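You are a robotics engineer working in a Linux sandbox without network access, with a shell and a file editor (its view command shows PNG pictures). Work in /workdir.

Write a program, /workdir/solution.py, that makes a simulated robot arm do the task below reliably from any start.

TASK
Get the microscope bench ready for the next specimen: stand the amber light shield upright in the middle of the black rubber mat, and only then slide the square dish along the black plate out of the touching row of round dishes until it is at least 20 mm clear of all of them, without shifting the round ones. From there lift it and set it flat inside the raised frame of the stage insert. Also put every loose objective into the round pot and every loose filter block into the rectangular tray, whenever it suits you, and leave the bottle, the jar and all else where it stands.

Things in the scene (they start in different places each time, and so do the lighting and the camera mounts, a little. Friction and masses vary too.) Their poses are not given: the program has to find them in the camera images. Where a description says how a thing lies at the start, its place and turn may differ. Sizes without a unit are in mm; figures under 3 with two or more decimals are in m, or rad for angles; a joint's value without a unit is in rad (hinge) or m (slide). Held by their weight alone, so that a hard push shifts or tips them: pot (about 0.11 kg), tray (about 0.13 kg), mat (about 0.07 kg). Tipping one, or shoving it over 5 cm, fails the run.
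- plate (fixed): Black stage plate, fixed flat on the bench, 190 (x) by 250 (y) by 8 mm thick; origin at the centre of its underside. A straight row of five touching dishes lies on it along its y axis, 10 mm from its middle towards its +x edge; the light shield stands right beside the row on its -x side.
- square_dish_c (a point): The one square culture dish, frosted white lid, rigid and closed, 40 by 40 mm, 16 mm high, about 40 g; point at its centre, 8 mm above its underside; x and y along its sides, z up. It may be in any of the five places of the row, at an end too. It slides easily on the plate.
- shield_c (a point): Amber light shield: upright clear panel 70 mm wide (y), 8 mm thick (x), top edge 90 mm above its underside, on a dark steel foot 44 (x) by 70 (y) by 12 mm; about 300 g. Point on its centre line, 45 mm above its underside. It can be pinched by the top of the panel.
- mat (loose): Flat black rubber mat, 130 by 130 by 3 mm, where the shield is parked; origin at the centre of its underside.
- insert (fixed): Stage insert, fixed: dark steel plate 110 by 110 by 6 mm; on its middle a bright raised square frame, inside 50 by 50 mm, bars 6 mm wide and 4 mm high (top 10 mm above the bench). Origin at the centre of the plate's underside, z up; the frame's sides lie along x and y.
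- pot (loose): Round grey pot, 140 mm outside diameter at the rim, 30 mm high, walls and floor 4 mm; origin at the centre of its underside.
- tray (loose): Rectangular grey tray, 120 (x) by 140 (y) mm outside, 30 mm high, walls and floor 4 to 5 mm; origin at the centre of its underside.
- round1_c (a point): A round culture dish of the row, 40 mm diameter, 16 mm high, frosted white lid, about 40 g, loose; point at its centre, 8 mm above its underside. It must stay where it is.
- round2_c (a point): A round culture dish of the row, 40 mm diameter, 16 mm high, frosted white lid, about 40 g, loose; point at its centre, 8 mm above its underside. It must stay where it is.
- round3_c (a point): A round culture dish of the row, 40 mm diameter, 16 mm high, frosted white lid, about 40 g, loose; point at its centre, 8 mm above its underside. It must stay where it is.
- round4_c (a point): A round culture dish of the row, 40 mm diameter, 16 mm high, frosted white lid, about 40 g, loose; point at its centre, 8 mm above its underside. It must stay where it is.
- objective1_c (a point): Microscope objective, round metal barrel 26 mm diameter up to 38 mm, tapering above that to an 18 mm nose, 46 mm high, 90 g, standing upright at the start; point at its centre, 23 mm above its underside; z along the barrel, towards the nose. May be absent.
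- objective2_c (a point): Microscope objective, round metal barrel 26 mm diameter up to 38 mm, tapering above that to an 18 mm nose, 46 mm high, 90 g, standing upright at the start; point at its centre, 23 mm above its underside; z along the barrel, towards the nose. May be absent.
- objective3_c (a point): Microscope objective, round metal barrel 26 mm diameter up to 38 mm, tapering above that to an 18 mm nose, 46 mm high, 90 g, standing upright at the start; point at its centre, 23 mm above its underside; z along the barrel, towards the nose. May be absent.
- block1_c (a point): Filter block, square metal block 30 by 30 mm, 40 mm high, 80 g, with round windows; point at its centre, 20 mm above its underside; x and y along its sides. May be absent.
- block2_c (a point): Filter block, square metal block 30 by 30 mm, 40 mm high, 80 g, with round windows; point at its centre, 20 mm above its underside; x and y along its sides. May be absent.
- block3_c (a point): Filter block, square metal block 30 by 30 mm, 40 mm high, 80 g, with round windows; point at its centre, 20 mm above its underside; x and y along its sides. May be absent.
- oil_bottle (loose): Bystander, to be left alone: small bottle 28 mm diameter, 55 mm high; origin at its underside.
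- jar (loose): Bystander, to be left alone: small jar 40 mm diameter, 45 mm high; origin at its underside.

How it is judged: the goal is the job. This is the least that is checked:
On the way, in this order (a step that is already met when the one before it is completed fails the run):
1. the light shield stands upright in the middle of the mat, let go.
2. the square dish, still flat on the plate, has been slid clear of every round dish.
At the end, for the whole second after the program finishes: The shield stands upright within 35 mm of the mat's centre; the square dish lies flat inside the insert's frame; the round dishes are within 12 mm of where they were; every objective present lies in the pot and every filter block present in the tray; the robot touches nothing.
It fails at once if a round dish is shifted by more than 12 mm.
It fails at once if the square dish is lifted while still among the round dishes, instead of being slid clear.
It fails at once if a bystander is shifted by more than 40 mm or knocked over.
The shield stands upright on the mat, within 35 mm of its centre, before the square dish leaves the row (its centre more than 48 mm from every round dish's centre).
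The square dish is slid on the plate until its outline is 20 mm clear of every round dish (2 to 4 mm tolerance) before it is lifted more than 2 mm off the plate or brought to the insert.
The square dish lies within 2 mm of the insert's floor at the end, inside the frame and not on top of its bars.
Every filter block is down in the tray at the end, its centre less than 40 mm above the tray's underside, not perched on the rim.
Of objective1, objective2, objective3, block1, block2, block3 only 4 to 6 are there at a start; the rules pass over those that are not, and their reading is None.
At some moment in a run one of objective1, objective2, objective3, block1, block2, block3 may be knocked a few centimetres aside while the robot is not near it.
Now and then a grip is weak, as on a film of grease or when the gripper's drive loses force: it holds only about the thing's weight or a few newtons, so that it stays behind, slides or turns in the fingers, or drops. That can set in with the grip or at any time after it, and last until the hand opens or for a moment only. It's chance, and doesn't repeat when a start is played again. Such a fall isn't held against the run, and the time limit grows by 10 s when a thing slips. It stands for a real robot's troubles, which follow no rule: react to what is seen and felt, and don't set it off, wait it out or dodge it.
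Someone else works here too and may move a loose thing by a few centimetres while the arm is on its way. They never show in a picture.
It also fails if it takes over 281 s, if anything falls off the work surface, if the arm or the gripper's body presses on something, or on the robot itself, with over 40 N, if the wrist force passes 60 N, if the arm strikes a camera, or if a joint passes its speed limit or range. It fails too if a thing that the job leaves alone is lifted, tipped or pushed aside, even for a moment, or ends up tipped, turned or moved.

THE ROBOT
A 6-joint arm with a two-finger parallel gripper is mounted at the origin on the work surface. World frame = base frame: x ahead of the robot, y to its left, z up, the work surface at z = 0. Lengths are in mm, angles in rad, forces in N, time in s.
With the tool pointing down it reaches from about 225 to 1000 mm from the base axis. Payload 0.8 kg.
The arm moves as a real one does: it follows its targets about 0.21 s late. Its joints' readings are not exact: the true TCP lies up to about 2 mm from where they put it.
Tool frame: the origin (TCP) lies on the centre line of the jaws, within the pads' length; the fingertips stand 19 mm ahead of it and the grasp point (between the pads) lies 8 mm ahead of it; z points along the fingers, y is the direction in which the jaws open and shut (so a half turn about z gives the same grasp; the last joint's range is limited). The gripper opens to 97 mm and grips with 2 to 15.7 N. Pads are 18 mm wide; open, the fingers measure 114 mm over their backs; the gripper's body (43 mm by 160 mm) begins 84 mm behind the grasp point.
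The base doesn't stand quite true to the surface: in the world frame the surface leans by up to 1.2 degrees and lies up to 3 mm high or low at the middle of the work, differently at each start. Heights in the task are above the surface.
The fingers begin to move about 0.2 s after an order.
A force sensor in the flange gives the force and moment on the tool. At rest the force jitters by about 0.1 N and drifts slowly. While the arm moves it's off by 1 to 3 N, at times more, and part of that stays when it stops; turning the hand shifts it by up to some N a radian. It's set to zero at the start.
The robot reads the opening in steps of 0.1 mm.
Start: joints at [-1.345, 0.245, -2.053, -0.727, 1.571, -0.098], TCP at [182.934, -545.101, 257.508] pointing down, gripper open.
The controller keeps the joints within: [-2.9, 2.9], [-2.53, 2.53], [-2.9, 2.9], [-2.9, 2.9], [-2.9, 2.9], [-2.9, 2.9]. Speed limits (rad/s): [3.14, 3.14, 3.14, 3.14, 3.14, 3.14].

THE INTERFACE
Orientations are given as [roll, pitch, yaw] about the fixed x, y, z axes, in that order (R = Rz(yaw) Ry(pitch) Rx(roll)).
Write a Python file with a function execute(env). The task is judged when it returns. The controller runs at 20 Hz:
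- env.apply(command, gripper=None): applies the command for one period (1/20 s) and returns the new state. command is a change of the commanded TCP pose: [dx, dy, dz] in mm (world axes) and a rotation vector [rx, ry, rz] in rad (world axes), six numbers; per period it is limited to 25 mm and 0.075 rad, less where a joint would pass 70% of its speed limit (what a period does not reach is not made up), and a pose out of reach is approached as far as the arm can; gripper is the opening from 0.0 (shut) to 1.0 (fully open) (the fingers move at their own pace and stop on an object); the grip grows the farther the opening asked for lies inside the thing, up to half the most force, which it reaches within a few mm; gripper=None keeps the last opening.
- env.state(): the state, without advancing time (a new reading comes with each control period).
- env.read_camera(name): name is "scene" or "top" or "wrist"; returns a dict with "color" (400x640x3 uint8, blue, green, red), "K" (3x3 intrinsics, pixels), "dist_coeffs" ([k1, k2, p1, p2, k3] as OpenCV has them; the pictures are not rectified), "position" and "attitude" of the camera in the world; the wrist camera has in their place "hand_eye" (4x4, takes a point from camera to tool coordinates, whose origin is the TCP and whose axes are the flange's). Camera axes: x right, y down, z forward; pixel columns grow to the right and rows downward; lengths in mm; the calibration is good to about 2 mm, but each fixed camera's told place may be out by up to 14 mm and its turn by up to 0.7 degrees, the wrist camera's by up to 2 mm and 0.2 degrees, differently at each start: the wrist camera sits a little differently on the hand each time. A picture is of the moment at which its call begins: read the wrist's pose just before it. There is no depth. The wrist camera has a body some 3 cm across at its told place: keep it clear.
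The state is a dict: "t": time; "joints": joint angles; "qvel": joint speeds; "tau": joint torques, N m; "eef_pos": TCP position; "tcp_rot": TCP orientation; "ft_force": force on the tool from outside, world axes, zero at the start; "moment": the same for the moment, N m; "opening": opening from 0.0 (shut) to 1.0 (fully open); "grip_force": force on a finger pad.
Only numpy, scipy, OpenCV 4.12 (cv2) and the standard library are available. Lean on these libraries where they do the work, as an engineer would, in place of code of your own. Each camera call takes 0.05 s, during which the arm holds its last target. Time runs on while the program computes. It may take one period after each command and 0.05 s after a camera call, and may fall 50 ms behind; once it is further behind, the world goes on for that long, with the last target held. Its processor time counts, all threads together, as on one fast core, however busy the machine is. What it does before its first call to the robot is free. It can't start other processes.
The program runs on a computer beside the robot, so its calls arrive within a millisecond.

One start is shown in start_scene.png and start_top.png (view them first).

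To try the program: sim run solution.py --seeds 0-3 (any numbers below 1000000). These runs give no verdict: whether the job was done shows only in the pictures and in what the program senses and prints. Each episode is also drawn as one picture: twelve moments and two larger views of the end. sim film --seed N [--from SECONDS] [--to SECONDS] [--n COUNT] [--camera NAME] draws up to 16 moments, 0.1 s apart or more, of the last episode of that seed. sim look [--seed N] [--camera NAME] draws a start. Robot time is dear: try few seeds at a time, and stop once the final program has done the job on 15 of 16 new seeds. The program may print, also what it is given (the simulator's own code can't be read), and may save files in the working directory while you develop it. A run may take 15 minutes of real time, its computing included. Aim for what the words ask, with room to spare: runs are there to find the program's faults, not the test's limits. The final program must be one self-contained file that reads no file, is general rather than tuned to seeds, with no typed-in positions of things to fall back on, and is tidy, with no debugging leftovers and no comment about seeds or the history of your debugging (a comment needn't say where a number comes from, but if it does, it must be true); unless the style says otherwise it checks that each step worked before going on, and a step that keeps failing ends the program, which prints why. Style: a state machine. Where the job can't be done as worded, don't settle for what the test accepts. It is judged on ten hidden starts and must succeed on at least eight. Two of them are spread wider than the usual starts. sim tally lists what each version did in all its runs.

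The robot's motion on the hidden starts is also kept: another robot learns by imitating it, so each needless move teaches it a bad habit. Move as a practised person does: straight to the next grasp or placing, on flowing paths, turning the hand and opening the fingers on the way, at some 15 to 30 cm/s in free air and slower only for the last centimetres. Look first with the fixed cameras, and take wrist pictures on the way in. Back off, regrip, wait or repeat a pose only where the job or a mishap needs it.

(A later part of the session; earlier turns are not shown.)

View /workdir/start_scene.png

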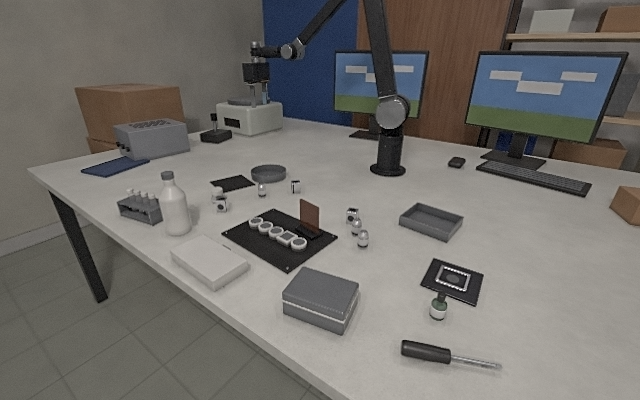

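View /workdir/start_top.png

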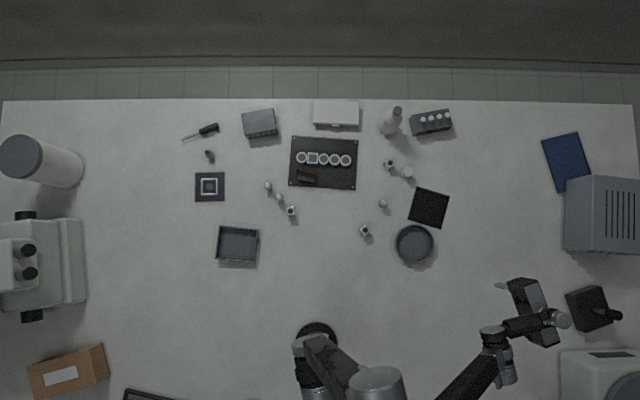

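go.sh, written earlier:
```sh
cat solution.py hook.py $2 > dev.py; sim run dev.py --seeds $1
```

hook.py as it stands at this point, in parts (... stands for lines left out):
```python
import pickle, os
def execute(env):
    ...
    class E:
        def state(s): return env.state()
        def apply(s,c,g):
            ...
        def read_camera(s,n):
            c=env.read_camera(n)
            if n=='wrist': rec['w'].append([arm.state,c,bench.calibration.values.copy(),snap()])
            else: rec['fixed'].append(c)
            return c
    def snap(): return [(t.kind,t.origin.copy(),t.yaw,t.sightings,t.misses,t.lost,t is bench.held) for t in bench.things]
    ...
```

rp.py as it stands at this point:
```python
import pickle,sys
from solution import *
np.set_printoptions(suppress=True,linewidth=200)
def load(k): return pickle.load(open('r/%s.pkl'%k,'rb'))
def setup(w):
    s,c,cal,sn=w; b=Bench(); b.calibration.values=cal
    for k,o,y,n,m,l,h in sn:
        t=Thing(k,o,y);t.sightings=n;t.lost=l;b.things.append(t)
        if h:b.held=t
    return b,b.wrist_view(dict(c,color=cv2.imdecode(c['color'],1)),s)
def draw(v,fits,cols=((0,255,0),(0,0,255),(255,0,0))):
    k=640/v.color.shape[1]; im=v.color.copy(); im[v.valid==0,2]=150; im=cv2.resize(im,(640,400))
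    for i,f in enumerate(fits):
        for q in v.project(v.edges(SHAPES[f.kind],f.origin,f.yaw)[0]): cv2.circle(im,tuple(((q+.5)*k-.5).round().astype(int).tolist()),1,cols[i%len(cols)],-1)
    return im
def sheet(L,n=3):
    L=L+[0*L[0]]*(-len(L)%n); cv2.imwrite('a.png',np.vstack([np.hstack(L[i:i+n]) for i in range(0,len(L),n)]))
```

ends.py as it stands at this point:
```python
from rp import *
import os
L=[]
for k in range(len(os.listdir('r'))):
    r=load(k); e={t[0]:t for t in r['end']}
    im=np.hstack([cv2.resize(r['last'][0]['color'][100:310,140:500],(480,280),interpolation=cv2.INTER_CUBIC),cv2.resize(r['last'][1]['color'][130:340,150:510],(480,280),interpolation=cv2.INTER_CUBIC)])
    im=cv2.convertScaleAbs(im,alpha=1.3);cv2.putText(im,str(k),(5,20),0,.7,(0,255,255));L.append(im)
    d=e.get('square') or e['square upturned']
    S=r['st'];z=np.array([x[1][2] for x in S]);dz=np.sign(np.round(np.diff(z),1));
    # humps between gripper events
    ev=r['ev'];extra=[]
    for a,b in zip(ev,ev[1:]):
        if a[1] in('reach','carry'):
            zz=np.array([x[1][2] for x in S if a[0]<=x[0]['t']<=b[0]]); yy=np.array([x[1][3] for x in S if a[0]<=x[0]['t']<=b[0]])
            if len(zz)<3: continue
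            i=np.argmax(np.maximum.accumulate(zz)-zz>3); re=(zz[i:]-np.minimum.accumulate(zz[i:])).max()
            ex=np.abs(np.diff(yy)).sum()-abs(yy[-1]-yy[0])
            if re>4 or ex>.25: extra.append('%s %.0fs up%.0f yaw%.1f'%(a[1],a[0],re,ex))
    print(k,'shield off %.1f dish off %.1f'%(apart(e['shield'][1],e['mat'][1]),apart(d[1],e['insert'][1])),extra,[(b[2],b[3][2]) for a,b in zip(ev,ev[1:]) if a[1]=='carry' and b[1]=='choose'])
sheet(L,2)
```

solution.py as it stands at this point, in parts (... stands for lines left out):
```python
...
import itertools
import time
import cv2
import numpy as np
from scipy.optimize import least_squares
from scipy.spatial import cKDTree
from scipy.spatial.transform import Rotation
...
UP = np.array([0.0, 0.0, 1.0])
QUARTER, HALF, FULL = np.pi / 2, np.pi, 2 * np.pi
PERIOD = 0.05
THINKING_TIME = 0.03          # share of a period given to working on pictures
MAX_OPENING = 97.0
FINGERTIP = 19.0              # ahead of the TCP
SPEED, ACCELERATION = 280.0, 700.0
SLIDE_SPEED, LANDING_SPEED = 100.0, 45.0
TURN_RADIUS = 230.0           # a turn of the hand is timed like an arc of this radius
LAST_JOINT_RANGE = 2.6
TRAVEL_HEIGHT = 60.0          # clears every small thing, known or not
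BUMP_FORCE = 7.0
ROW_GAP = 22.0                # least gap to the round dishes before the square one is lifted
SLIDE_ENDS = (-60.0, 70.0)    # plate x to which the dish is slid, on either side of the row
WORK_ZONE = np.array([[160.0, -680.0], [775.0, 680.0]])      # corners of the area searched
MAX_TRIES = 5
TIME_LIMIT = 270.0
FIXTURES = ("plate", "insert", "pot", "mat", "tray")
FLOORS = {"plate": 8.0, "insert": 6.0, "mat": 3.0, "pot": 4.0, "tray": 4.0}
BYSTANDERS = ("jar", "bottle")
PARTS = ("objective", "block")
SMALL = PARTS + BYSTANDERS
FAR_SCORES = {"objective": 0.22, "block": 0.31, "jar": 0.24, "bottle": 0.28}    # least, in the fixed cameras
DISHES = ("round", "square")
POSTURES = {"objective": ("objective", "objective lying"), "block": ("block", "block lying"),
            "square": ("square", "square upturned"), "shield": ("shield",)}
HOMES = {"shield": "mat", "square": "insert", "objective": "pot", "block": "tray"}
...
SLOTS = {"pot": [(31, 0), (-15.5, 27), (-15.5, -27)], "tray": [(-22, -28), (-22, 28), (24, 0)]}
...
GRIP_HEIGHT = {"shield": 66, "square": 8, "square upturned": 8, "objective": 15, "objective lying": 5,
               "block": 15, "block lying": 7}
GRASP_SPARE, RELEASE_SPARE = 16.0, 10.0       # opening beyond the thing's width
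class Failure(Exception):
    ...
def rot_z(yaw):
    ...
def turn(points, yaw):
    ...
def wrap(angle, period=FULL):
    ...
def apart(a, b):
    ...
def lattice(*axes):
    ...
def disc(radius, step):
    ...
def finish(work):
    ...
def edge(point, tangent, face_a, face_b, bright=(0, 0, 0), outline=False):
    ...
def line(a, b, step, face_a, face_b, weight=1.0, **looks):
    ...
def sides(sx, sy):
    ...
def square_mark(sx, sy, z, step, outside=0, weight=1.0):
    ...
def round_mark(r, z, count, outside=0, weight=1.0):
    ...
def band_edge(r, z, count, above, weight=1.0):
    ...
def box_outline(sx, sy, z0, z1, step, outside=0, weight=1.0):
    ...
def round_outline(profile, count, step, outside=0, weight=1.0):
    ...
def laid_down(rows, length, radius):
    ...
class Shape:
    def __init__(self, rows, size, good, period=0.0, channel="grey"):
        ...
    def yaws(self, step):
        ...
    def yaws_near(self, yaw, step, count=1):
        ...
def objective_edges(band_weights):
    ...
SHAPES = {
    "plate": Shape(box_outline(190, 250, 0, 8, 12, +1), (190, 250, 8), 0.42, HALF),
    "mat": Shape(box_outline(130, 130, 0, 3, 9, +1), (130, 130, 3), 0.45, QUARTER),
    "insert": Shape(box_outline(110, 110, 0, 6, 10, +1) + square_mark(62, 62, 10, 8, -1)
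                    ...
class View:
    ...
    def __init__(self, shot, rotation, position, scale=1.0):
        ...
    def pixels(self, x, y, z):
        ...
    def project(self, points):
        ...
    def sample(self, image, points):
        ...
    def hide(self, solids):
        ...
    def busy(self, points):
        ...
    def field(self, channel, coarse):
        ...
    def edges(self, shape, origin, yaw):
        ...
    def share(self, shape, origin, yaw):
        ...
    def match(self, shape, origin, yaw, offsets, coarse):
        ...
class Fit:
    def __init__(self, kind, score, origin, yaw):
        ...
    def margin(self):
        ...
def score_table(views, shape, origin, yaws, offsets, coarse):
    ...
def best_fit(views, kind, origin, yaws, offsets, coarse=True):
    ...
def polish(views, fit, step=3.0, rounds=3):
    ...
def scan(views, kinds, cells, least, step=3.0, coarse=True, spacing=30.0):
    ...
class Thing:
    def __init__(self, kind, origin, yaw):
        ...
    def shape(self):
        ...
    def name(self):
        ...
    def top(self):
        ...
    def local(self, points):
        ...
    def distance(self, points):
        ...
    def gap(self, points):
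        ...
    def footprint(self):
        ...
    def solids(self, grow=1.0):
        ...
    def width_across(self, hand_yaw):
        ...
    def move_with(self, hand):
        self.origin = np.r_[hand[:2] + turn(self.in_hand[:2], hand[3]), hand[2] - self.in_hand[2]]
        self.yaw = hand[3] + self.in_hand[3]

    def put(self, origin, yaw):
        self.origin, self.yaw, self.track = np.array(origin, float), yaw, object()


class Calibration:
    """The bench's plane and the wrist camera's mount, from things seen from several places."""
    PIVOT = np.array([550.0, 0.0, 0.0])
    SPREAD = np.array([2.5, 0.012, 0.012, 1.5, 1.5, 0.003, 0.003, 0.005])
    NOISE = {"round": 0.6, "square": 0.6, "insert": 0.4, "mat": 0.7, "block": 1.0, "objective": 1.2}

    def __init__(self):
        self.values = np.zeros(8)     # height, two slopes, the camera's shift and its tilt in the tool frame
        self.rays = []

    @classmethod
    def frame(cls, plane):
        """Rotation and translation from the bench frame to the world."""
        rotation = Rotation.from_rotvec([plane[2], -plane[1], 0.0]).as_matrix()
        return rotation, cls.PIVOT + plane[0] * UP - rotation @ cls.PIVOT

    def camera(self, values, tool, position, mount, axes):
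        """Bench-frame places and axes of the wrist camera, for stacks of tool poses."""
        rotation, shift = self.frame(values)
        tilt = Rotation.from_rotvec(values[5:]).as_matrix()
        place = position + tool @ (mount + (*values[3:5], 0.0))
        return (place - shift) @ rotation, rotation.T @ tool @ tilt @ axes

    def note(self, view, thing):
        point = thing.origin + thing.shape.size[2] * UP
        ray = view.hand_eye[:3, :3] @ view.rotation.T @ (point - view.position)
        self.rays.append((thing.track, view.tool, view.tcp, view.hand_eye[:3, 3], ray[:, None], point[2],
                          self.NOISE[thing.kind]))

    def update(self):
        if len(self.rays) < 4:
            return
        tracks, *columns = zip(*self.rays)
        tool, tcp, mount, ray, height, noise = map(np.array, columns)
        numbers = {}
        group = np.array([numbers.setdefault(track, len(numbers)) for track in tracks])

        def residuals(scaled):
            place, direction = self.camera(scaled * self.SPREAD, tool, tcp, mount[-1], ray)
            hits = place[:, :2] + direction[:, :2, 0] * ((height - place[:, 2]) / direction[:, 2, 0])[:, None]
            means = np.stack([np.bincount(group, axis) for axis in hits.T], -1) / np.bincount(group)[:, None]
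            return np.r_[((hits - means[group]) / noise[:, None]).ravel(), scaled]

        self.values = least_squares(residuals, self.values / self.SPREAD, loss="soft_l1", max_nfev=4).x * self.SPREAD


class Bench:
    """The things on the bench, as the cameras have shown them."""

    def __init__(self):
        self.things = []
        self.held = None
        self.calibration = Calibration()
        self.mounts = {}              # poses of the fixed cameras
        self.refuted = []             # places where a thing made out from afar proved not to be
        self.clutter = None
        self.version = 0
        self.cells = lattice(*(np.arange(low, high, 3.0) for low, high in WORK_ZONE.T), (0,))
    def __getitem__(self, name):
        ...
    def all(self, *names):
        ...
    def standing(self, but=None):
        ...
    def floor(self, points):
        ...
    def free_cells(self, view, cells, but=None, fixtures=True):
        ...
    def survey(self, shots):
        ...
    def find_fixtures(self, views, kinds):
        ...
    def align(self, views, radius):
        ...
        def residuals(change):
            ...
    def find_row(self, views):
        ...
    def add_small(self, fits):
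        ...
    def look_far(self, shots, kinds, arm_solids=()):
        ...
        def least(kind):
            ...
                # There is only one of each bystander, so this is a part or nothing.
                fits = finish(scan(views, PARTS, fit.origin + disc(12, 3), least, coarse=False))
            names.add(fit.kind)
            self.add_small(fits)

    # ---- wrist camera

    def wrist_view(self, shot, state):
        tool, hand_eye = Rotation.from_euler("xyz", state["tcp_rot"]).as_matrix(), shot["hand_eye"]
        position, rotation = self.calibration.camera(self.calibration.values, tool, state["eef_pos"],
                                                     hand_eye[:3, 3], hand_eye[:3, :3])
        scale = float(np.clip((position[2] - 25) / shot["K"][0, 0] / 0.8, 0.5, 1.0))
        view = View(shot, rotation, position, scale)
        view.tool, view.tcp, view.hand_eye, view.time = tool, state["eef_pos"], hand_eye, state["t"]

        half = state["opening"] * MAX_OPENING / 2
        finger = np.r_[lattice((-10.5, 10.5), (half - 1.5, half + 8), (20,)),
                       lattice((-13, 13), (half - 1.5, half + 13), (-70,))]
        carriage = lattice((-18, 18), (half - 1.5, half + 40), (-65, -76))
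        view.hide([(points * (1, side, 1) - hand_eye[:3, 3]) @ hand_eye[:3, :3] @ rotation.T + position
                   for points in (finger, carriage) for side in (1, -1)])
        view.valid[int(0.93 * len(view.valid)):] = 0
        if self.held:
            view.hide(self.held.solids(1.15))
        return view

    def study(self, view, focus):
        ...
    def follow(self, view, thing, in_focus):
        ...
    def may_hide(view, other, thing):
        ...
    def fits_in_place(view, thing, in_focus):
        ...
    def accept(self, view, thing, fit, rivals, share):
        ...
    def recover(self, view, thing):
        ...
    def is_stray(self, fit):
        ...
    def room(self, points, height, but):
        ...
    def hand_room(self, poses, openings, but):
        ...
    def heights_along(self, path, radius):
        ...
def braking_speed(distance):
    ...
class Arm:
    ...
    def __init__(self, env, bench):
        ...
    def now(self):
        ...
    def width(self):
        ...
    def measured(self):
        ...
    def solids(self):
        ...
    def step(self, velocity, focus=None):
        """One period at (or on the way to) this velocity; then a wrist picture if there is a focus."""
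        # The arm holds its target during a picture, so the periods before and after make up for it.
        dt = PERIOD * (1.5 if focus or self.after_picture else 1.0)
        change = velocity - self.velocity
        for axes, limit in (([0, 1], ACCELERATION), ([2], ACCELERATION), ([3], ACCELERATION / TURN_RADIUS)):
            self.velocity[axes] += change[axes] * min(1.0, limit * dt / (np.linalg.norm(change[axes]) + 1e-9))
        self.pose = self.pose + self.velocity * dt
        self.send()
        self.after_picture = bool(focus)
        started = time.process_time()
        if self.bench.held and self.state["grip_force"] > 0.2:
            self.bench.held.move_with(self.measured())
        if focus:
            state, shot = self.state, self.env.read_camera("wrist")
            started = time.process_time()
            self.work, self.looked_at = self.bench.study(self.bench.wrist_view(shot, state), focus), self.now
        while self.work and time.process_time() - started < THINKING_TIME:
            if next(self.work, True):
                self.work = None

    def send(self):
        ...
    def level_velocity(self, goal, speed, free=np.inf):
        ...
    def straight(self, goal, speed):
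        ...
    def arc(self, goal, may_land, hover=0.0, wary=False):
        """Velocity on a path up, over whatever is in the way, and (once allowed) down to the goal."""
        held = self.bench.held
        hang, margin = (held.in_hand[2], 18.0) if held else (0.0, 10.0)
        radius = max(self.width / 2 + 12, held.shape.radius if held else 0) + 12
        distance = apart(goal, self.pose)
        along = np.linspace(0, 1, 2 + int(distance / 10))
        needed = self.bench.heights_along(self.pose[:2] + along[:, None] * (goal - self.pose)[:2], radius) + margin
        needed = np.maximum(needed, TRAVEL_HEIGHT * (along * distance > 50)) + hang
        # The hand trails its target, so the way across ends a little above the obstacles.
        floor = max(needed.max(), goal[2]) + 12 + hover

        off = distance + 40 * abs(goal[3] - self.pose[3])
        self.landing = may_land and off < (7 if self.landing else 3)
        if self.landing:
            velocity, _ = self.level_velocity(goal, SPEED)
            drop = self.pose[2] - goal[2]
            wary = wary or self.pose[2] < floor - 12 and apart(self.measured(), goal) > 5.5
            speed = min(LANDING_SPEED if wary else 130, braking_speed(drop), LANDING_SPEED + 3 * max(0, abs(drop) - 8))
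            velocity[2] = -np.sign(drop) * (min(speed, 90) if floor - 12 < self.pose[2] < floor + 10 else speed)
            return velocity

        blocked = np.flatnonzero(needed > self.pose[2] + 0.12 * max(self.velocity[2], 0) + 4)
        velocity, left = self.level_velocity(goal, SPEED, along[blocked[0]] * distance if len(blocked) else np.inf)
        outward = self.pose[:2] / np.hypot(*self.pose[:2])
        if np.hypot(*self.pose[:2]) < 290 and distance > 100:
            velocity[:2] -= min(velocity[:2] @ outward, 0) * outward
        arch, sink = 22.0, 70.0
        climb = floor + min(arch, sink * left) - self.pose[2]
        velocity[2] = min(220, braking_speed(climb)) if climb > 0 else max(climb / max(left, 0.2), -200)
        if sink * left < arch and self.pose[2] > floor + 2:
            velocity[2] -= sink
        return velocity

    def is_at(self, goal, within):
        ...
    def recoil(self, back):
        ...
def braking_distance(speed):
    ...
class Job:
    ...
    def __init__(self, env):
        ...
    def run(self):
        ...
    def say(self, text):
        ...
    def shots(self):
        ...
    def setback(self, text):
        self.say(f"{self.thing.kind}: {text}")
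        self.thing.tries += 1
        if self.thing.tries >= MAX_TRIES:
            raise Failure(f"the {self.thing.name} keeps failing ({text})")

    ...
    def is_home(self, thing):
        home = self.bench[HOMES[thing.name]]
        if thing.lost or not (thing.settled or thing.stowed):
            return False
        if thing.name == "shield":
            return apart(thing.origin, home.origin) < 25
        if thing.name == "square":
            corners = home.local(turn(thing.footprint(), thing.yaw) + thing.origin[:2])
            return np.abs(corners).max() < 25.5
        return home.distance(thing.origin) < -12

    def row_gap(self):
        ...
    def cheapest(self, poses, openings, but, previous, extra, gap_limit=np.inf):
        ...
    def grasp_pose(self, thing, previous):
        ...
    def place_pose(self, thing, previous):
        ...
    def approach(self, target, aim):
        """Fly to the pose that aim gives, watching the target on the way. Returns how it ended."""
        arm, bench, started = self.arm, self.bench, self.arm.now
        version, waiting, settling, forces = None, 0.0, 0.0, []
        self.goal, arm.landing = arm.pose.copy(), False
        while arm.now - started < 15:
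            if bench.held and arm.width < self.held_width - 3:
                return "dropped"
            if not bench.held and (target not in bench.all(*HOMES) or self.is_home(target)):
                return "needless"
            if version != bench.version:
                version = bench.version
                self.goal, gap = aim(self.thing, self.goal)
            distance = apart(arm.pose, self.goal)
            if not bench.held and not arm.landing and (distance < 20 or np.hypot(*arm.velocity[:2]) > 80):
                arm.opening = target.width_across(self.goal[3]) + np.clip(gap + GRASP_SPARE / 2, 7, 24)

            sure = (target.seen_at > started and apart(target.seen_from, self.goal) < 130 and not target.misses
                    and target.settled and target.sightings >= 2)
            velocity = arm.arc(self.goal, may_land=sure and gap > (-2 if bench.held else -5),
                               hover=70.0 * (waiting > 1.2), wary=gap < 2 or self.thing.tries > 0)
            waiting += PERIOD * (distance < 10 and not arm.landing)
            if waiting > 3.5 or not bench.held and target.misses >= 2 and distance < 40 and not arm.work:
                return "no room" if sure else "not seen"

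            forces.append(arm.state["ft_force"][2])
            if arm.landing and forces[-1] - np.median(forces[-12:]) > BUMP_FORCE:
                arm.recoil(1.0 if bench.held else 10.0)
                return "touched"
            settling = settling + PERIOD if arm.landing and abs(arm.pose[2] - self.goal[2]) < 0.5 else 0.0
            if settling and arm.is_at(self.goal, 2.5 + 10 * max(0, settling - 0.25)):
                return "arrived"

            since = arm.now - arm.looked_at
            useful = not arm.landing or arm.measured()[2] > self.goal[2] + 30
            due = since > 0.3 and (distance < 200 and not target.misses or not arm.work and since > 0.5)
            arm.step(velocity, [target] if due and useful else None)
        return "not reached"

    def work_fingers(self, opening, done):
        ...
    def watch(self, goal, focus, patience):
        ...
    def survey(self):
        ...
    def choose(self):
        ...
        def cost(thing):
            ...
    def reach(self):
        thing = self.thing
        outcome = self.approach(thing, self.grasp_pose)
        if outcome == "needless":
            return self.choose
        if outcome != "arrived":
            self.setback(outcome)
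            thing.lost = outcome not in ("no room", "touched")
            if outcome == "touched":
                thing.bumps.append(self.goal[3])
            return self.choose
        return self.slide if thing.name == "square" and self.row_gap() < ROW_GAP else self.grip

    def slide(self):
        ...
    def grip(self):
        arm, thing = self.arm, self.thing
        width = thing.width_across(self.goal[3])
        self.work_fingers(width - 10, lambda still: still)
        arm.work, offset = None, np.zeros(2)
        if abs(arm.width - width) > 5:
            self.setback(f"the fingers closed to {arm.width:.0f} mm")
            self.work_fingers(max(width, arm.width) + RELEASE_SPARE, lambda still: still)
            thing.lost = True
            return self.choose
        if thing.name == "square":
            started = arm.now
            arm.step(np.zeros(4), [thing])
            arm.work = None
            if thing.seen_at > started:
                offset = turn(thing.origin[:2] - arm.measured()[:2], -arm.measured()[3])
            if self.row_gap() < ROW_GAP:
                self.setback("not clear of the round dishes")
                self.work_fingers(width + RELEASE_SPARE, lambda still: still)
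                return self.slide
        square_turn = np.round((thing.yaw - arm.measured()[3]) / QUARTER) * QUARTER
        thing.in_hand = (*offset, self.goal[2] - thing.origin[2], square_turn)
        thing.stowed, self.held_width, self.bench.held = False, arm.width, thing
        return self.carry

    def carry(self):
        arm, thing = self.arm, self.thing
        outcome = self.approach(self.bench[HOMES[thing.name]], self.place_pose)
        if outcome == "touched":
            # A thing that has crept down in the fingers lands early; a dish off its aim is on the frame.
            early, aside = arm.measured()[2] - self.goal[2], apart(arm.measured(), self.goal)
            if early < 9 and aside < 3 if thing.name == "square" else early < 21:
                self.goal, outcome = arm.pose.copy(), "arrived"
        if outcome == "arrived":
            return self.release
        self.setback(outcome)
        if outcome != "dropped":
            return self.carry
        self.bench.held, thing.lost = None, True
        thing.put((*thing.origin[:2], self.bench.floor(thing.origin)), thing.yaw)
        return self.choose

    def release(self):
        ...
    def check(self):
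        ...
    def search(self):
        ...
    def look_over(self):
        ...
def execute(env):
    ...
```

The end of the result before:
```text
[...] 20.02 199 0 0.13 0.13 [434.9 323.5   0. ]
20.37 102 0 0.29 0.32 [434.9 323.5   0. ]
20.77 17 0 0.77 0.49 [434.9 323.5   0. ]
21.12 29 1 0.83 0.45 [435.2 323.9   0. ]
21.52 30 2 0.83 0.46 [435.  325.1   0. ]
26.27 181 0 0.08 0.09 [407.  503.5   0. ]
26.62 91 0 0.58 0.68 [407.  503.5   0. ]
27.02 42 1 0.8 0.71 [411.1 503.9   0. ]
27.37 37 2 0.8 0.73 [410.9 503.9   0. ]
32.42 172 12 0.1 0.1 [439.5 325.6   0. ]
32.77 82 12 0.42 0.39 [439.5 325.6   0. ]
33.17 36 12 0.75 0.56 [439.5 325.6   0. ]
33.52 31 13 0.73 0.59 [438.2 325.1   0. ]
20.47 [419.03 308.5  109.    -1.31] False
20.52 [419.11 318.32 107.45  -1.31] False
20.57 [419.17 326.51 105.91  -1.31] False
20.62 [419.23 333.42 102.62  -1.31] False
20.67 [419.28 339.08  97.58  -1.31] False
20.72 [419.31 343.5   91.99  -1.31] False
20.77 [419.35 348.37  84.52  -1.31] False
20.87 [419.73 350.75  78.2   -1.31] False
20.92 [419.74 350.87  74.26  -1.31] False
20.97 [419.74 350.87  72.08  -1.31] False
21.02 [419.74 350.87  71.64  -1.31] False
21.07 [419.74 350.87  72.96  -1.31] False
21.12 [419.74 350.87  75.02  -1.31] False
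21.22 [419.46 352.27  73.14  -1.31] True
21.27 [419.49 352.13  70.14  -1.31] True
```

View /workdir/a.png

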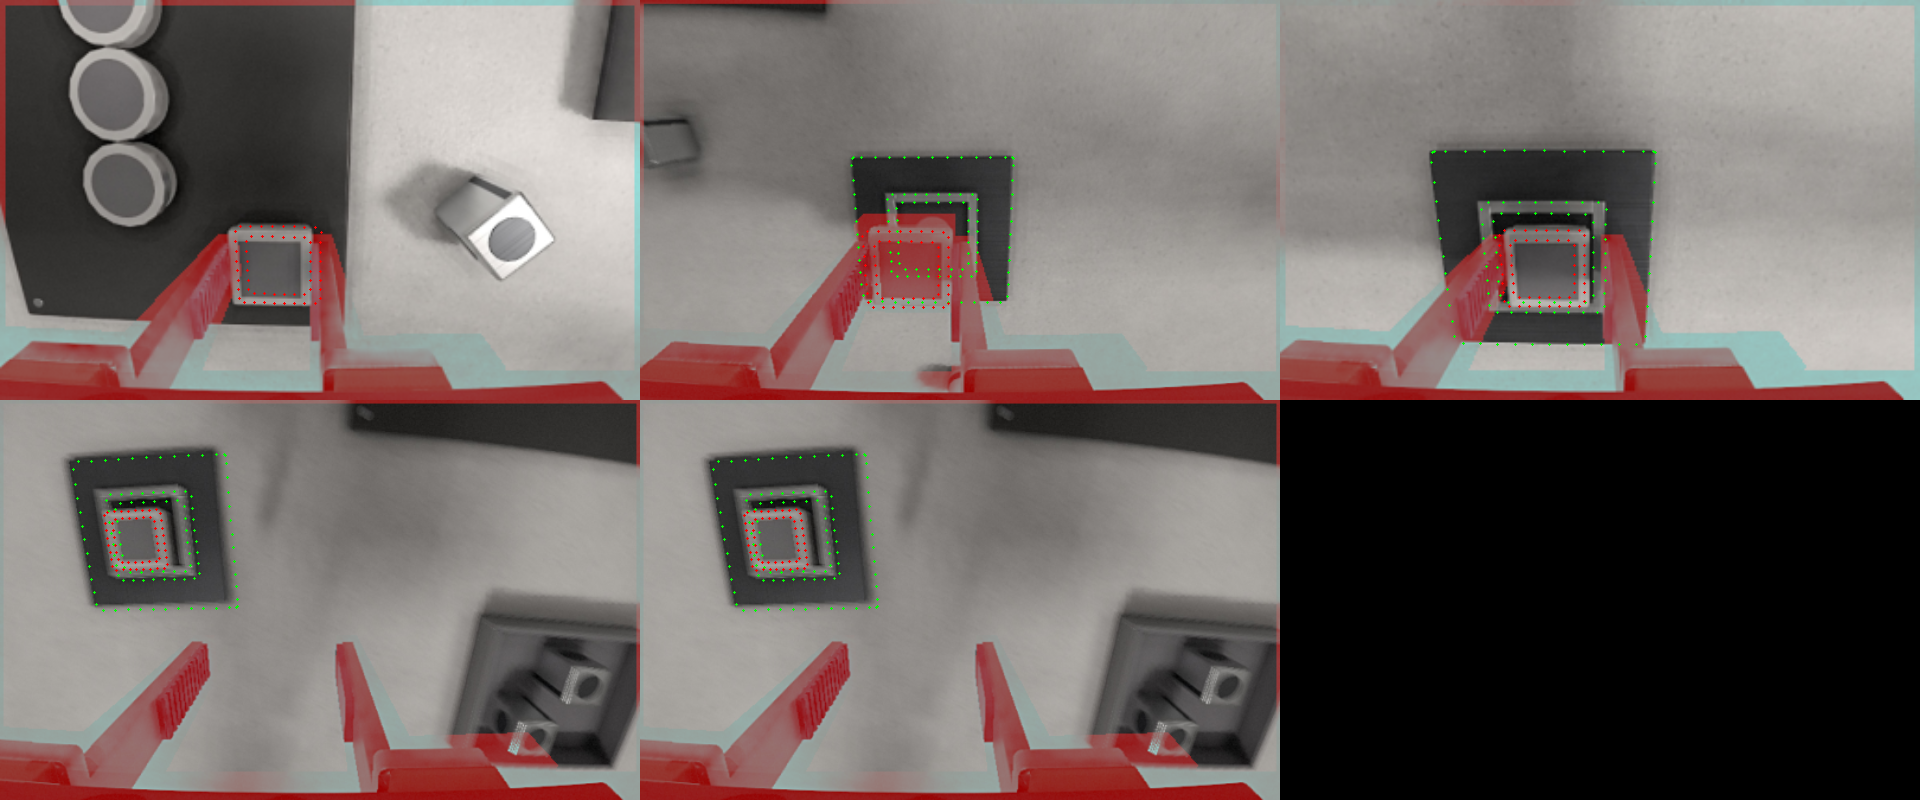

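```bash
cd /workdir; cat > t15.py <<'E'
from rp import *
for k in map(int,sys.argv[1:]):
    r=load(k);cal=Calibration();cal.rays=r['rays']
    for _ in range(8): cal.update()
    print(k,(cal.values*[1,57,57,1,1,57,57,57]).round(2))
    tracks,*columns=zip(*cal.rays); tool,tcp,mount,ray,height,noise=map(np.array,columns);g=np.array(tracks)
    place,di=cal.camera(cal.values,tool,tcp,mount[-1],ray)
    hits=place[:,:2]+di[:,:2,0]*((height-place[:,2])/di[:,2,0])[:,None]
    T=np.array([r['w'][np.argmin([np.linalg.norm(w[0]['eef_pos']-p) for w in r['w']])][0]['t'] for p in tcp])
    res=np.zeros_like(hits)
    for j in np.unique(g): res[g==j]=hits[g==j]-np.median(hits[g==j],axis=0)
    print('rms',np.sqrt((res**2).mean()).round(2))
    if len(sys.argv)==2:
      for t in np.unique(T):
        m=T==t;i=np.flatnonzero(m)[0]; print('%.1f'%t,tcp[i].round(),'yaw %.1f'%np.arctan2(tool[i][1,0],tool[i][0,0]),' '.join('%d:%.0f(%.1f,%.1f)'%(a,h,*b) for a,h,b in zip(g[m],height[m],res[m])))
E
python3 t15.py 0 1 2 3 4 5 7; python3 t15.py 6 | head -70
```

```text
0 [-3.27 -0.27 -0.3   1.23  1.33  0.08 -0.25 -0.2 ]
rms 0.23
1 [ 1.08  0.69 -0.74 -0.02  0.53 -0.1  -0.02 -0.28]
rms 0.21
2 [ 0.17 -0.89 -0.56  0.06  1.62  0.19 -0.19 -0.28]
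rms 0.24
3 [ 3.68  0.39 -0.61  0.51  0.91  0.05 -0.05 -0.36]
rms 0.22
4 [-1.17 -0.77 -0.32  1.31  2.32 -0.08 -0.18 -0.26]
rms 0.22
5 [-0.08  0.71  0.98 -0.92  2.78 -0.01 -0.25 -0.24]
rms 0.23
7 [ 1.1   0.89  0.69  0.31  0.49  0.17 -0.21 -0.24]
rms 0.22
6 [-3.43  0.03 -0.49  0.64  0.39 -0.25  0.12 -0.45]
rms 1.28
2.5 [ 231. -484.  242.] yaw -1.3 0:46(-1.0,-1.4)
3.1 [ 334. -353.  222.] yaw -1.4 0:46(0.6,1.7) 1:46(0.9,1.0)
3.7 [ 433. -219.  203.] yaw -1.4 2:24(-0.4,-0.0) 3:24(-0.4,-0.0) 4:24(-0.5,-0.4) 5:24(-1.1,-0.7)
4.1 [ 493. -142.  192.] yaw -1.5 6:24(0.9,1.0) 2:24(0.7,0.7) 3:24(0.3,0.3) 4:24(0.6,0.4) 5:24(0.0,0.0)
4.5 [559. -56. 180.] yaw -1.5 6:24(0.9,1.9) 2:24(0.9,1.1) 3:24(0.7,1.0) 7:40(2.9,3.8) 4:24(0.4,0.6) 5:24(0.0,0.3)
4.9 [597.  -7. 153.] yaw -1.5 6:24(-0.3,0.1) 2:24(-0.0,-0.0) 3:24(-0.2,0.2) 7:40(0.6,0.2) 4:24(-0.6,-0.7)
5.3 [603.  -3. 138.] yaw -1.5 6:24(-0.5,-0.1) 2:24(0.1,-0.2) 3:24(-0.3,-0.4) 7:40(0.0,-0.6) 4:24(-0.3,-1.1)
6.5 [599.  -5.  96.] yaw -1.5 7:40(-0.4,-0.4) 6:24(-0.1,-0.1) 2:24(0.0,0.1) 3:24(-0.0,-0.7)
7.1 [588.  17. 152.] yaw -1.5 7:40(-1.0,2.3) 6:24(0.1,4.2) 2:24(0.2,1.7) 3:24(0.2,1.9)
7.7 [545. 168. 179.] yaw -1.5 8:10(-1.0,2.7) 9:46(-1.0,2.8) 10:40(0.1,-0.2)
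8.0 [512. 260. 181.] yaw -1.5 8:10(-0.6,2.0)
8.7 [471. 393. 139.] yaw -1.5 11:3(0.0,0.6) 9:46(-0.1,0.0)
9.8 [470. 403.  88.] yaw -1.5 11:3(-0.5,0.0) 9:46(0.0,-0.6)
10.4 [481. 378. 144.] yaw -1.5 11:3(0.8,-0.9) 9:46(1.1,-1.8)
11.0 [552. 235. 152.] yaw -1.5 8:10(0.6,-0.6) 10:40(1.2,-3.8) 9:46(1.5,-2.6)
11.4 [588. 146. 140.] yaw -1.5 8:10(1.5,-3.1) 10:40(0.4,-2.6)
11.7 [629.  60. 130.] yaw -1.5 6:24(0.8,-2.1) 2:24(1.1,-3.1) 10:40(-0.4,-1.5) 7:40(0.5,-1.5)
12.1 [654.   6.  92.] yaw -1.5 6:24(-0.2,-0.9) 2:24(0.2,-1.1) 3:24(0.0,-1.0) 7:40(1.6,-0.3)
14.1 [590. -12.  32.] yaw -1.5 2:24(-0.2,0.0) 7:40(-1.2,0.0) 3:24(-0.1,-0.3)
14.5 [586. -11.  49.] yaw -1.5 7:40(-1.3,1.0) 2:24(0.4,1.0) 3:24(0.5,0.0)
14.9 [550.  34. 104.] yaw -1.4 7:40(-4.2,2.9) 2:24(-1.4,2.9)
15.2 [491. 106. 116.] yaw -1.4 10:40(-3.9,3.8)
16.6 [449. 156.  28.] yaw -1.4 8:10(0.0,-0.5)
17.0 [443. 173.  59.] yaw -1.4 8:10(-0.0,0.4) 12:22(-0.4,-0.0)
17.4 [421. 241. 101.] yaw -1.4 9:46(0.4,1.6) 8:10(-0.5,1.6) 12:22(-0.5,0.0)
17.8 [406. 283.  85.] yaw -1.4 9:46(-0.6,0.6)
19.7 [402. 249.  91.] yaw -1.4 8:10(0.6,-1.3) 12:22(0.7,-3.6)
20.9 [409. -77. 123.] yaw -1.4 7:40(0.0,-0.8)
22.0 [ 420. -339.  104.] yaw -1.4 1:46(-1.2,-2.5)
22.4 [ 420. -350.   71.] yaw -1.4 1:46(-1.9,-1.8)
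23.2 [ 420. -350.   35.] yaw -1.4 13:50(-0.9,-0.1)
23.6 [ 420. -350.   58.] yaw -1.4 1:46(-0.0,0.5) 13:50(-1.2,0.3)
23.9 [ 465. -336.  101.] yaw -1.4 1:46(0.0,0.0) 13:50(0.4,-0.0)
24.3 [ 533. -317.  109.] yaw -1.4 1:46(0.4,0.0) 0:46(1.2,-0.2) 13:50(1.5,0.5)
24.6 [ 551. -310.   76.] yaw -1.4 1:46(0.2,-0.6) 13:50(0.0,0.0)
26.2 [ 552. -311.   51.] yaw -1.3 14:50(-0.4,0.4)
26.5 [ 536. -335.  112.] yaw -1.1 14:50(0.4,-0.4)
27.3 [ 483. -379.  115.] yaw -0.4 0:46(-1.2,-1.3)
27.6 [ 471. -378.   82.] yaw -0.3 0:46(-0.5,-1.7)
28.7 [ 470. -377.   37.] yaw -0.3 15:50(0.2,-0.2)
29.0 [ 470. -377.   59.] yaw -0.3 15:50(0.1,0.2)
29.4 [ 485. -331.  107.] yaw -0.3 0:46(-0.7,0.2) 15:50(0.8,1.9)
29.8 [ 503. -254.  108.] yaw -0.3 0:46(0.5,0.7) 15:50(0.7,1.4) 16:50(-0.2,2.1)
30.1 [ 505. -238.   75.] yaw -0.3 0:46(0.5,0.7) 16:50(0.9,1.0) 15:50(0.6,0.7)
31.3 [ 504. -237.   32.] yaw -0.3 15:50(0.0,0.6)
31.6 [ 503. -237.   50.] yaw -0.3 16:50(-0.7,-0.4) 15:50(-0.8,-1.8)
32.0 [ 474. -290.  116.] yaw 0.0 16:50(-0.2,-2.9) 15:50(-0.1,-2.3)
32.8 [ 425. -394.  123.] yaw 0.7 16:50(0.4,-0.5) 15:50(-0.0,-0.7)
33.2 [ 421. -405.   87.] yaw 0.7 16:50(1.1,-0.1) 15:50(-0.1,-0.7)
34.2 [ 419. -405.   37.] yaw 0.7 17:50(0.0,0.0) 16:50(0.2,0.7) 15:50(-0.2,-0.2)
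34.8 [ 420. -388.   94.] yaw 0.7 16:50(0.5,1.6) 15:50(-0.2,0.3)
35.3 [ 443. -279.  110.] yaw 0.8 15:50(0.2,1.0)
35.7 [ 466. -169.  110.] yaw 0.8 7:40(0.5,3.8)
36.0 [484. -83. 110.] yaw 0.9 7:40(0.0,0.5) 3:24(0.6,1.5) 4:24(0.3,0.7) 5:24(0.0,0.0)
36.4 [490. -45.  88.] yaw 0.9 7:40(-0.5,-0.3) 2:24(-0.6,-0.4) 3:24(-0.7,-0.7) 4:24(-0.9,-1.8) 5:24(-1.6,-2.2)
36.8 [489. -43.  57.] yaw 0.9 7:40(-0.5,-0.5) 3:24(-1.0,-0.2)
38.2 [489. -51.  60.] yaw 0.8 3:24(0.7,-3.1)
38.9 [ 422. -160.  120.] yaw 0.2 16:50(-1.0,-0.5) 15:50(-1.7,-1.8)
39.3 [ 414. -175.   90.] yaw 0.1 16:50(0.3,0.5)
41.0 [ 421. -149.   89.] yaw 0.1 16:50(1.1,0.2)
41.9 [563.  27. 111.] yaw 0.3 10:40(2.8,4.7) 8:10(3.0,0.3) 12:22(1.6,0.2)
42.3 [626. 105. 108.] yaw 0.4 10:40(-0.1,1.3) 2:24(1.1,1.6) 3:24(1.3,1.3) 4:24(1.0,0.6)
42.7 [648. 131.  72.] yaw 0.4 10:40(-0.2,0.2) 2:24(-0.5,1.0) 3:24(-0.2,0.2)
44.4 [625. 108.  97.] yaw 0.4 2:24(-2.2,-2.2)
44.9 [539.  24. 127.] yaw 0.3 8:10(-0.3,-3.7) 2:24(-0.4,-0.8) 12:22(-2.5,-4.2)
45.3 [459. -56. 128.] yaw 0.2 18:44(-3.1,-2.1) 16:50(-1.7,-0.9)
45.7 [ 388. -126.  128.] yaw 0.1 18:44(-1.5,-1.5) 16:50(-1.6,-1.7)
46.0 [ 367. -149.  110.] yaw 0.1 18:44(-0.0,-0.4) 16:50(-0.2,0.1)
```

```bash
cd /workdir; python3 - <<'E'
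s=open('solution.py').read()
def rep(a,b,n=1):
    global s
    assert s.count(a)==n,(a,s.count(a))
    s=s.replace(a,b)
a=s.index('class Calibration'); b=s.index('class Bench')
s=s[:a]+'''class Calibration:
    """The bench's plane and the wrist camera's errors, from things seen from several places.

    The values: the bench's height and two slopes, the camera's shift (2) and turn (3) in the tool
    frame, and the time by which the exposure makes a picture lag.
    """
    PIVOT = np.array([550.0, 0.0, 0.0])
    SPREAD = np.array([2.5, 0.012, 0.012, 1.5, 1.5, 0.003, 0.003, 0.005, 0.012])
    NOISE = {"round": 0.6, "square": 0.6, "insert": 0.4, "mat": 0.7, "block": 1.0, "objective": 1.2}

    def __init__(self):
        self.values = np.zeros(len(self.SPREAD))
        self.rays = []

    @classmethod
    def frame(cls, plane):
        """Rotation and translation from the bench frame to the world."""
        rotation = Rotation.from_rotvec([plane[2], -plane[1], 0.0]).as_matrix()
        return rotation, cls.PIVOT + plane[0] * UP - rotation @ cls.PIVOT

    def camera(self, values, mount, axes, tool, tcp, velocity, spin):
        """The wrist camera's place and given axes in the bench frame; also for stacks of tool poses."""
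        rotation, shift = self.frame(values)
        tool = Rotation.from_rotvec(-values[8] * spin).as_matrix() @ tool
        place = tcp - values[8] * velocity + tool @ (mount + (*values[3:5], 0.0))
        return (place - shift) @ rotation, rotation.T @ tool @ Rotation.from_rotvec(values[5:8]).as_matrix() @ axes

    def note(self, view, thing):
        point = thing.origin + thing.shape.size[2] * UP
        ray = view.hand_eye[:3, :3] @ view.rotation.T @ (point - view.position)
        self.rays.append((thing.track, point[2], self.NOISE[thing.kind], view.hand_eye[:3, 3], ray[:, None],
                          *view.motion))

    def update(self):
        """Choose the values with which the rays to each thing best meet at its known height."""
        if len(self.rays) < 4:
            return
        tracks, *columns = zip(*self.rays)
        height, noise, mounts, *rays = map(np.array, columns)
        numbers = {}
        group = np.array([numbers.setdefault(track, len(numbers)) for track in tracks])

        def residuals(scaled):
            place, direction = self.camera(scaled * self.SPREAD, mounts[-1], *rays)
            hits = place[:, :2] + direction[:, :2, 0] * ((height - place[:, 2]) / direction[:, 2, 0])[:, None]
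            means = np.stack([np.bincount(group, axis) for axis in hits.T], -1) / np.bincount(group)[:, None]
            return np.r_[((hits - means[group]) / noise[:, None]).ravel(), scaled]

        self.values = least_squares(residuals, self.values / self.SPREAD, loss="soft_l1", max_nfev=3).x * self.SPREAD


'''+s[b:]
a=s.index('    def wrist_view'); b=s.index('        scale = float(np.clip')
s=s[:a]+'''    def wrist_view(self, shot, state, before):
        """The view for a wrist picture taken in this state, with the hand and its load left out."""
        hand_eye, dt = shot["hand_eye"], max(state["t"] - before["t"], PERIOD)
        tool, earlier = (Rotation.from_euler("xyz", reading["tcp_rot"]) for reading in (state, before))
        motion = (tool.as_matrix(), state["eef_pos"], (state["eef_pos"] - before["eef_pos"]) / dt,
                  (tool * earlier.inv()).as_rotvec() / dt)
        position, rotation = self.calibration.camera(self.calibration.values, hand_eye[:3, 3], hand_eye[:3, :3], *motion)
'''+s[b:]
rep('view.tool, view.tcp, view.hand_eye, view.time = tool, state["eef_pos"], hand_eye, state["t"]','view.motion, view.tcp, view.hand_eye, view.time = motion, state["eef_pos"], hand_eye, state["t"]')
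rep('''            state, shot = self.state, self.env.read_camera("wrist")
            started = time.process_time()
            self.work, self.looked_at = self.bench.study(self.bench.wrist_view(shot, state), focus), self.now
''','''            shot = self.env.read_camera("wrist")
            started = time.process_time()
            self.work = self.bench.study(self.bench.wrist_view(shot, self.state, before), focus)
            self.looked_at = self.now
''')
rep("        self.pose = self.pose + self.velocity * dt\n","        self.pose, before = self.pose + self.velocity * dt, self.state\n")
rep("and target.settled and target.sightings >= 2)","and target.settled and target.sightings > (target.name in PARTS))")
rep("            due = since > 0.3 and (distance < 200 and not target.misses or not arm.work and since > 0.5)\n","""            pause = 0.5 if distance > 200 else 0.3 if sure or distance > 100 else 0.15
            due = since > pause and (not arm.work or distance < 200 and not target.misses)
""")
rep("np.abs(corners).max() < 25.5","np.abs(corners).max() < (31 if thing.stowed else 25.5)")
rep("wary=gap < 2 or self.thing.tries > 0)","wary=gap < 2 or bool(self.thing.bumps) or fallen)")
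rep("            velocity = arm.arc(self.goal, may_land=sure","            fallen = target.kind != target.name\n            velocity = arm.arc(self.goal, may_land=sure")
rep('''            if outcome == "touched":
                thing.bumps.append(self.goal[3])
''','')
rep('''        self.thing.tries += 1
''','''        self.thing.tries += 1
        if text == "touched":
            self.thing.bumps.append(self.goal[3])
''')
rep("        thing.stowed, self.held_width, self.bench.held = False, arm.width, thing","        thing.stowed, thing.bumps = False, []\n        self.held_width, self.bench.held = arm.width, thing")
rep("            wary = wary or self.pose[2] < floor - 12 and apart(self.measured(), goal) > 5.5\n","            wary = self.pose[2] < floor and (wary or self.pose[2] < floor - 12 and apart(self.measured(), goal) > 5.5)\n")
open('solution.py','w').write(s)
E
sed -i "s/1,1,57,57,57\]/1,1,57,57,57,1000]/; s/rec\['w'\].append(\[arm.state,c,/rec['w'].append([dict(arm.state,before=rec['st'][-2][0] if len(rec['st'])>1 else arm.state),c,/" hook.py; sed -i "s/c\['color'\],1)),s)/c['color'],1)),s,s['before'])/" rp.py
sed -i "s/if a\[1\] in('reach','carry'):/if a[1] in('reach','carry') and b[1]!='choose' or a[1]=='reach':/" ends.py
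rm -f r/*; sh go.sh 26-33 | grep -v placed; python3 ends.py
```

View /workdir/a.png

```text
seed 26: ran (50.07 s, 2.07 s of it while the program computed)
  peaks (forces smoothed over 0.04 s; joint_speed as a share of its limit): {'wrist_N': 9.2, 'joint_speed': 0.51}
  printed:
       1.7 s  found bottle, objective, block, objective, objective, jar, block
      48.1 s  done
    cal [-3.26 -0.15 -0.44  1.53  1.38  0.   -0.05 -0.47 11.4 ]
    [('bottle', 3), ('objective', 13), ('block', 11), ('objective', 24), ('objective', 37), ('jar', 6), ('block', 25)]
    rec 3
seed 27: ran (60.72 s, 1.57 s of it while the program computed)
  peaks (forces smoothed over 0.04 s; joint_speed as a share of its limit): {'wrist_N': 6.85, 'joint_speed': 0.31}; upsets: ['mat was moved 32 mm at 2.6 s']
  printed:
       1.6 s  found bottle, block, block, jar, objective, objective, objective, block
      59.2 s  done
    cal [ 1.1   0.87  0.67  0.36  0.45  0.16 -0.22 -0.24  0.01]
    [('bottle', 15), ('block', 23), ('block', 20), ('jar', 17), ('objective', 41), ('objective', 25), ('objective', 32), ('block', 24)]
    rec 1
seed 28: ran (39.29 s, 2.04 s of it while the program computed)
  peaks (forces smoothed over 0.04 s; joint_speed as a share of its limit): {'wrist_N': 6.69, 'joint_speed': 0.4}; upsets: ['objective3 knocked at 31.0 s']
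  printed:
       1.6 s  found block, objective, jar, objective, objective, bottle
    stopped fewer than four objectives and blocks were found
    cal [ 2.06  0.55  0.15 -0.46  2.17  0.06 -0.24 -0.31 -0.11]
    [('block', 27), ('objective', 10), ('jar', 2), ('objective', 18), ('bottle', 4)]
    rec 0
seed 29: ran (46.88 s, 1.93 s of it while the program computed)
  peaks (forces smoothed over 0.04 s; joint_speed as a share of its limit): {'wrist_N': 18.65, 'joint_speed': 0.27}; upsets: ['block1 knocked at 29.2 s']
  printed:
       1.5 s  found block, bottle, block, objective, objective, block, jar
      44.9 s  done
    cal [-0.05  0.02 -1.21  1.68  1.41  0.06 -0.17 -0.23  9.34]
    [('block', 18), ('bottle', 5), ('block', 34), ('objective', 18), ('block', 23), ('jar', 9)]
    rec 2
seed 30: ran (60.65 s, 1.45 s of it while the program computed)
  peaks (forces smoothed over 0.04 s; joint_speed as a share of its limit): {'wrist_N': 14.63, 'joint_speed': 0.42}
  printed:
       1.4 s  found block, bottle, block, block, objective, objective, objective, jar
      59.1 s  done
    cal [-2.05  0.78 -0.56  2.23  0.92 -0.1  -0.39 -0.33  9.68]
    [('block', 24), ('bottle', 7), ('block', 16), ('block', 27), ('objective', 28), ('objective', 13), ('objective', 37), ('jar', 15)]
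    rec 5
seed 31: ran (51.16 s, 3.01 s of it while the program computed)
  peaks (forces smoothed over 0.04 s; joint_speed as a share of its limit): {'wrist_N': 5.95, 'joint_speed': 0.46}; upsets: ['mat was moved 18 mm at 3.9 s', 'block3 knocked at 42.4 s']
  printed:
       2.6 s  found jar, bottle, objective, block, objective, block, block
      49.1 s  done
    cal [ 1.21  1.12  0.38 -0.6  -0.23  0.14 -0.15 -0.42 -0.14]
    [('jar', 1), ('bottle', 7), ('objective', 18), ('block', 26), ('objective', 22), ('block', 23), ('block', 20)]
    rec 4
seed 32: ran (55.77 s, 1.87 s of it while the program computed)
  peaks (forces smoothed over 0.04 s; joint_speed as a share of its limit): {'wrist_N': 9.4, 'joint_speed': 0.35}; upsets: ['block2 knocked at 32.3 s']
  printed:
       1.6 s  found bottle, block, block, objective, objective, objective
       6.6 s  shield: dropped
      53.9 s  done
    cal [ 1.39  0.53 -0.06  0.1   0.58 -0.13 -0.15 -0.45 11.95]
    [('bottle', 6), ('block', 18), ('block', 20), ('objective', 25), ('objective', 15), ('objective', 4)]
    rec 6
seed 33: ran (61.24 s, 2.09 s of it while the program computed)
  peaks (forces smoothed over 0.04 s; joint_speed as a share of its limit): {'wrist_N': 33.23, 'joint_speed': 0.52}; upsets: ['mat was moved 18 mm at 3.3 s', 'objective1 knocked at 58.9 s']
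  printed:
       2.1 s  found block, block, objective, bottle, objective, jar, objective
      59.7 s  done
    cal [-2.8  -0.81 -0.3  -1.52  0.83 -0.01 -0.17 -0.49  5.78]
    [('block', 25), ('block', 44), ('objective', 25), ('bottle', 18), ('objective', 31), ('block', 20), ('objective', 27)]
    rec 7
seed 26 drawn, picture: /workdir/pics/film_67_26.png
seed 27 drawn, picture: /workdir/pics/film_67_27.png
seed 28 drawn, picture: /workdir/pics/film_67_28.png
seed 29 drawn, picture: /workdir/pics/film_67_29.png
seed 30 drawn, picture: /workdir/pics/film_67_30.png
seed 31 drawn, picture: /workdir/pics/film_67_31.png
seed 32 drawn, picture: /workdir/pics/film_67_32.png
seed 33 drawn, picture: /workdir/pics/film_67_33.png
8 run
0 shield off 4.0 dish off 1.6 ['carry 32s up0 yaw1.0'] []
1 shield off 0.8 dish off 0.2 [] []
2 shield off 2.6 dish off 2.8 ['reach 22s up2 yaw0.3'] []
3 shield off 1.7 dish off 3.0 [] []
4 shield off 1.4 dish off 0.6 [] []
5 shield off 1.4 dish off 1.1 [] []
6 shield off 2.1 dish off 0.8 [] [('shield', np.float64(107.4))]
7 shield off 2.6 dish off 2.0 ['carry 33s up17 yaw0.0'] []
```

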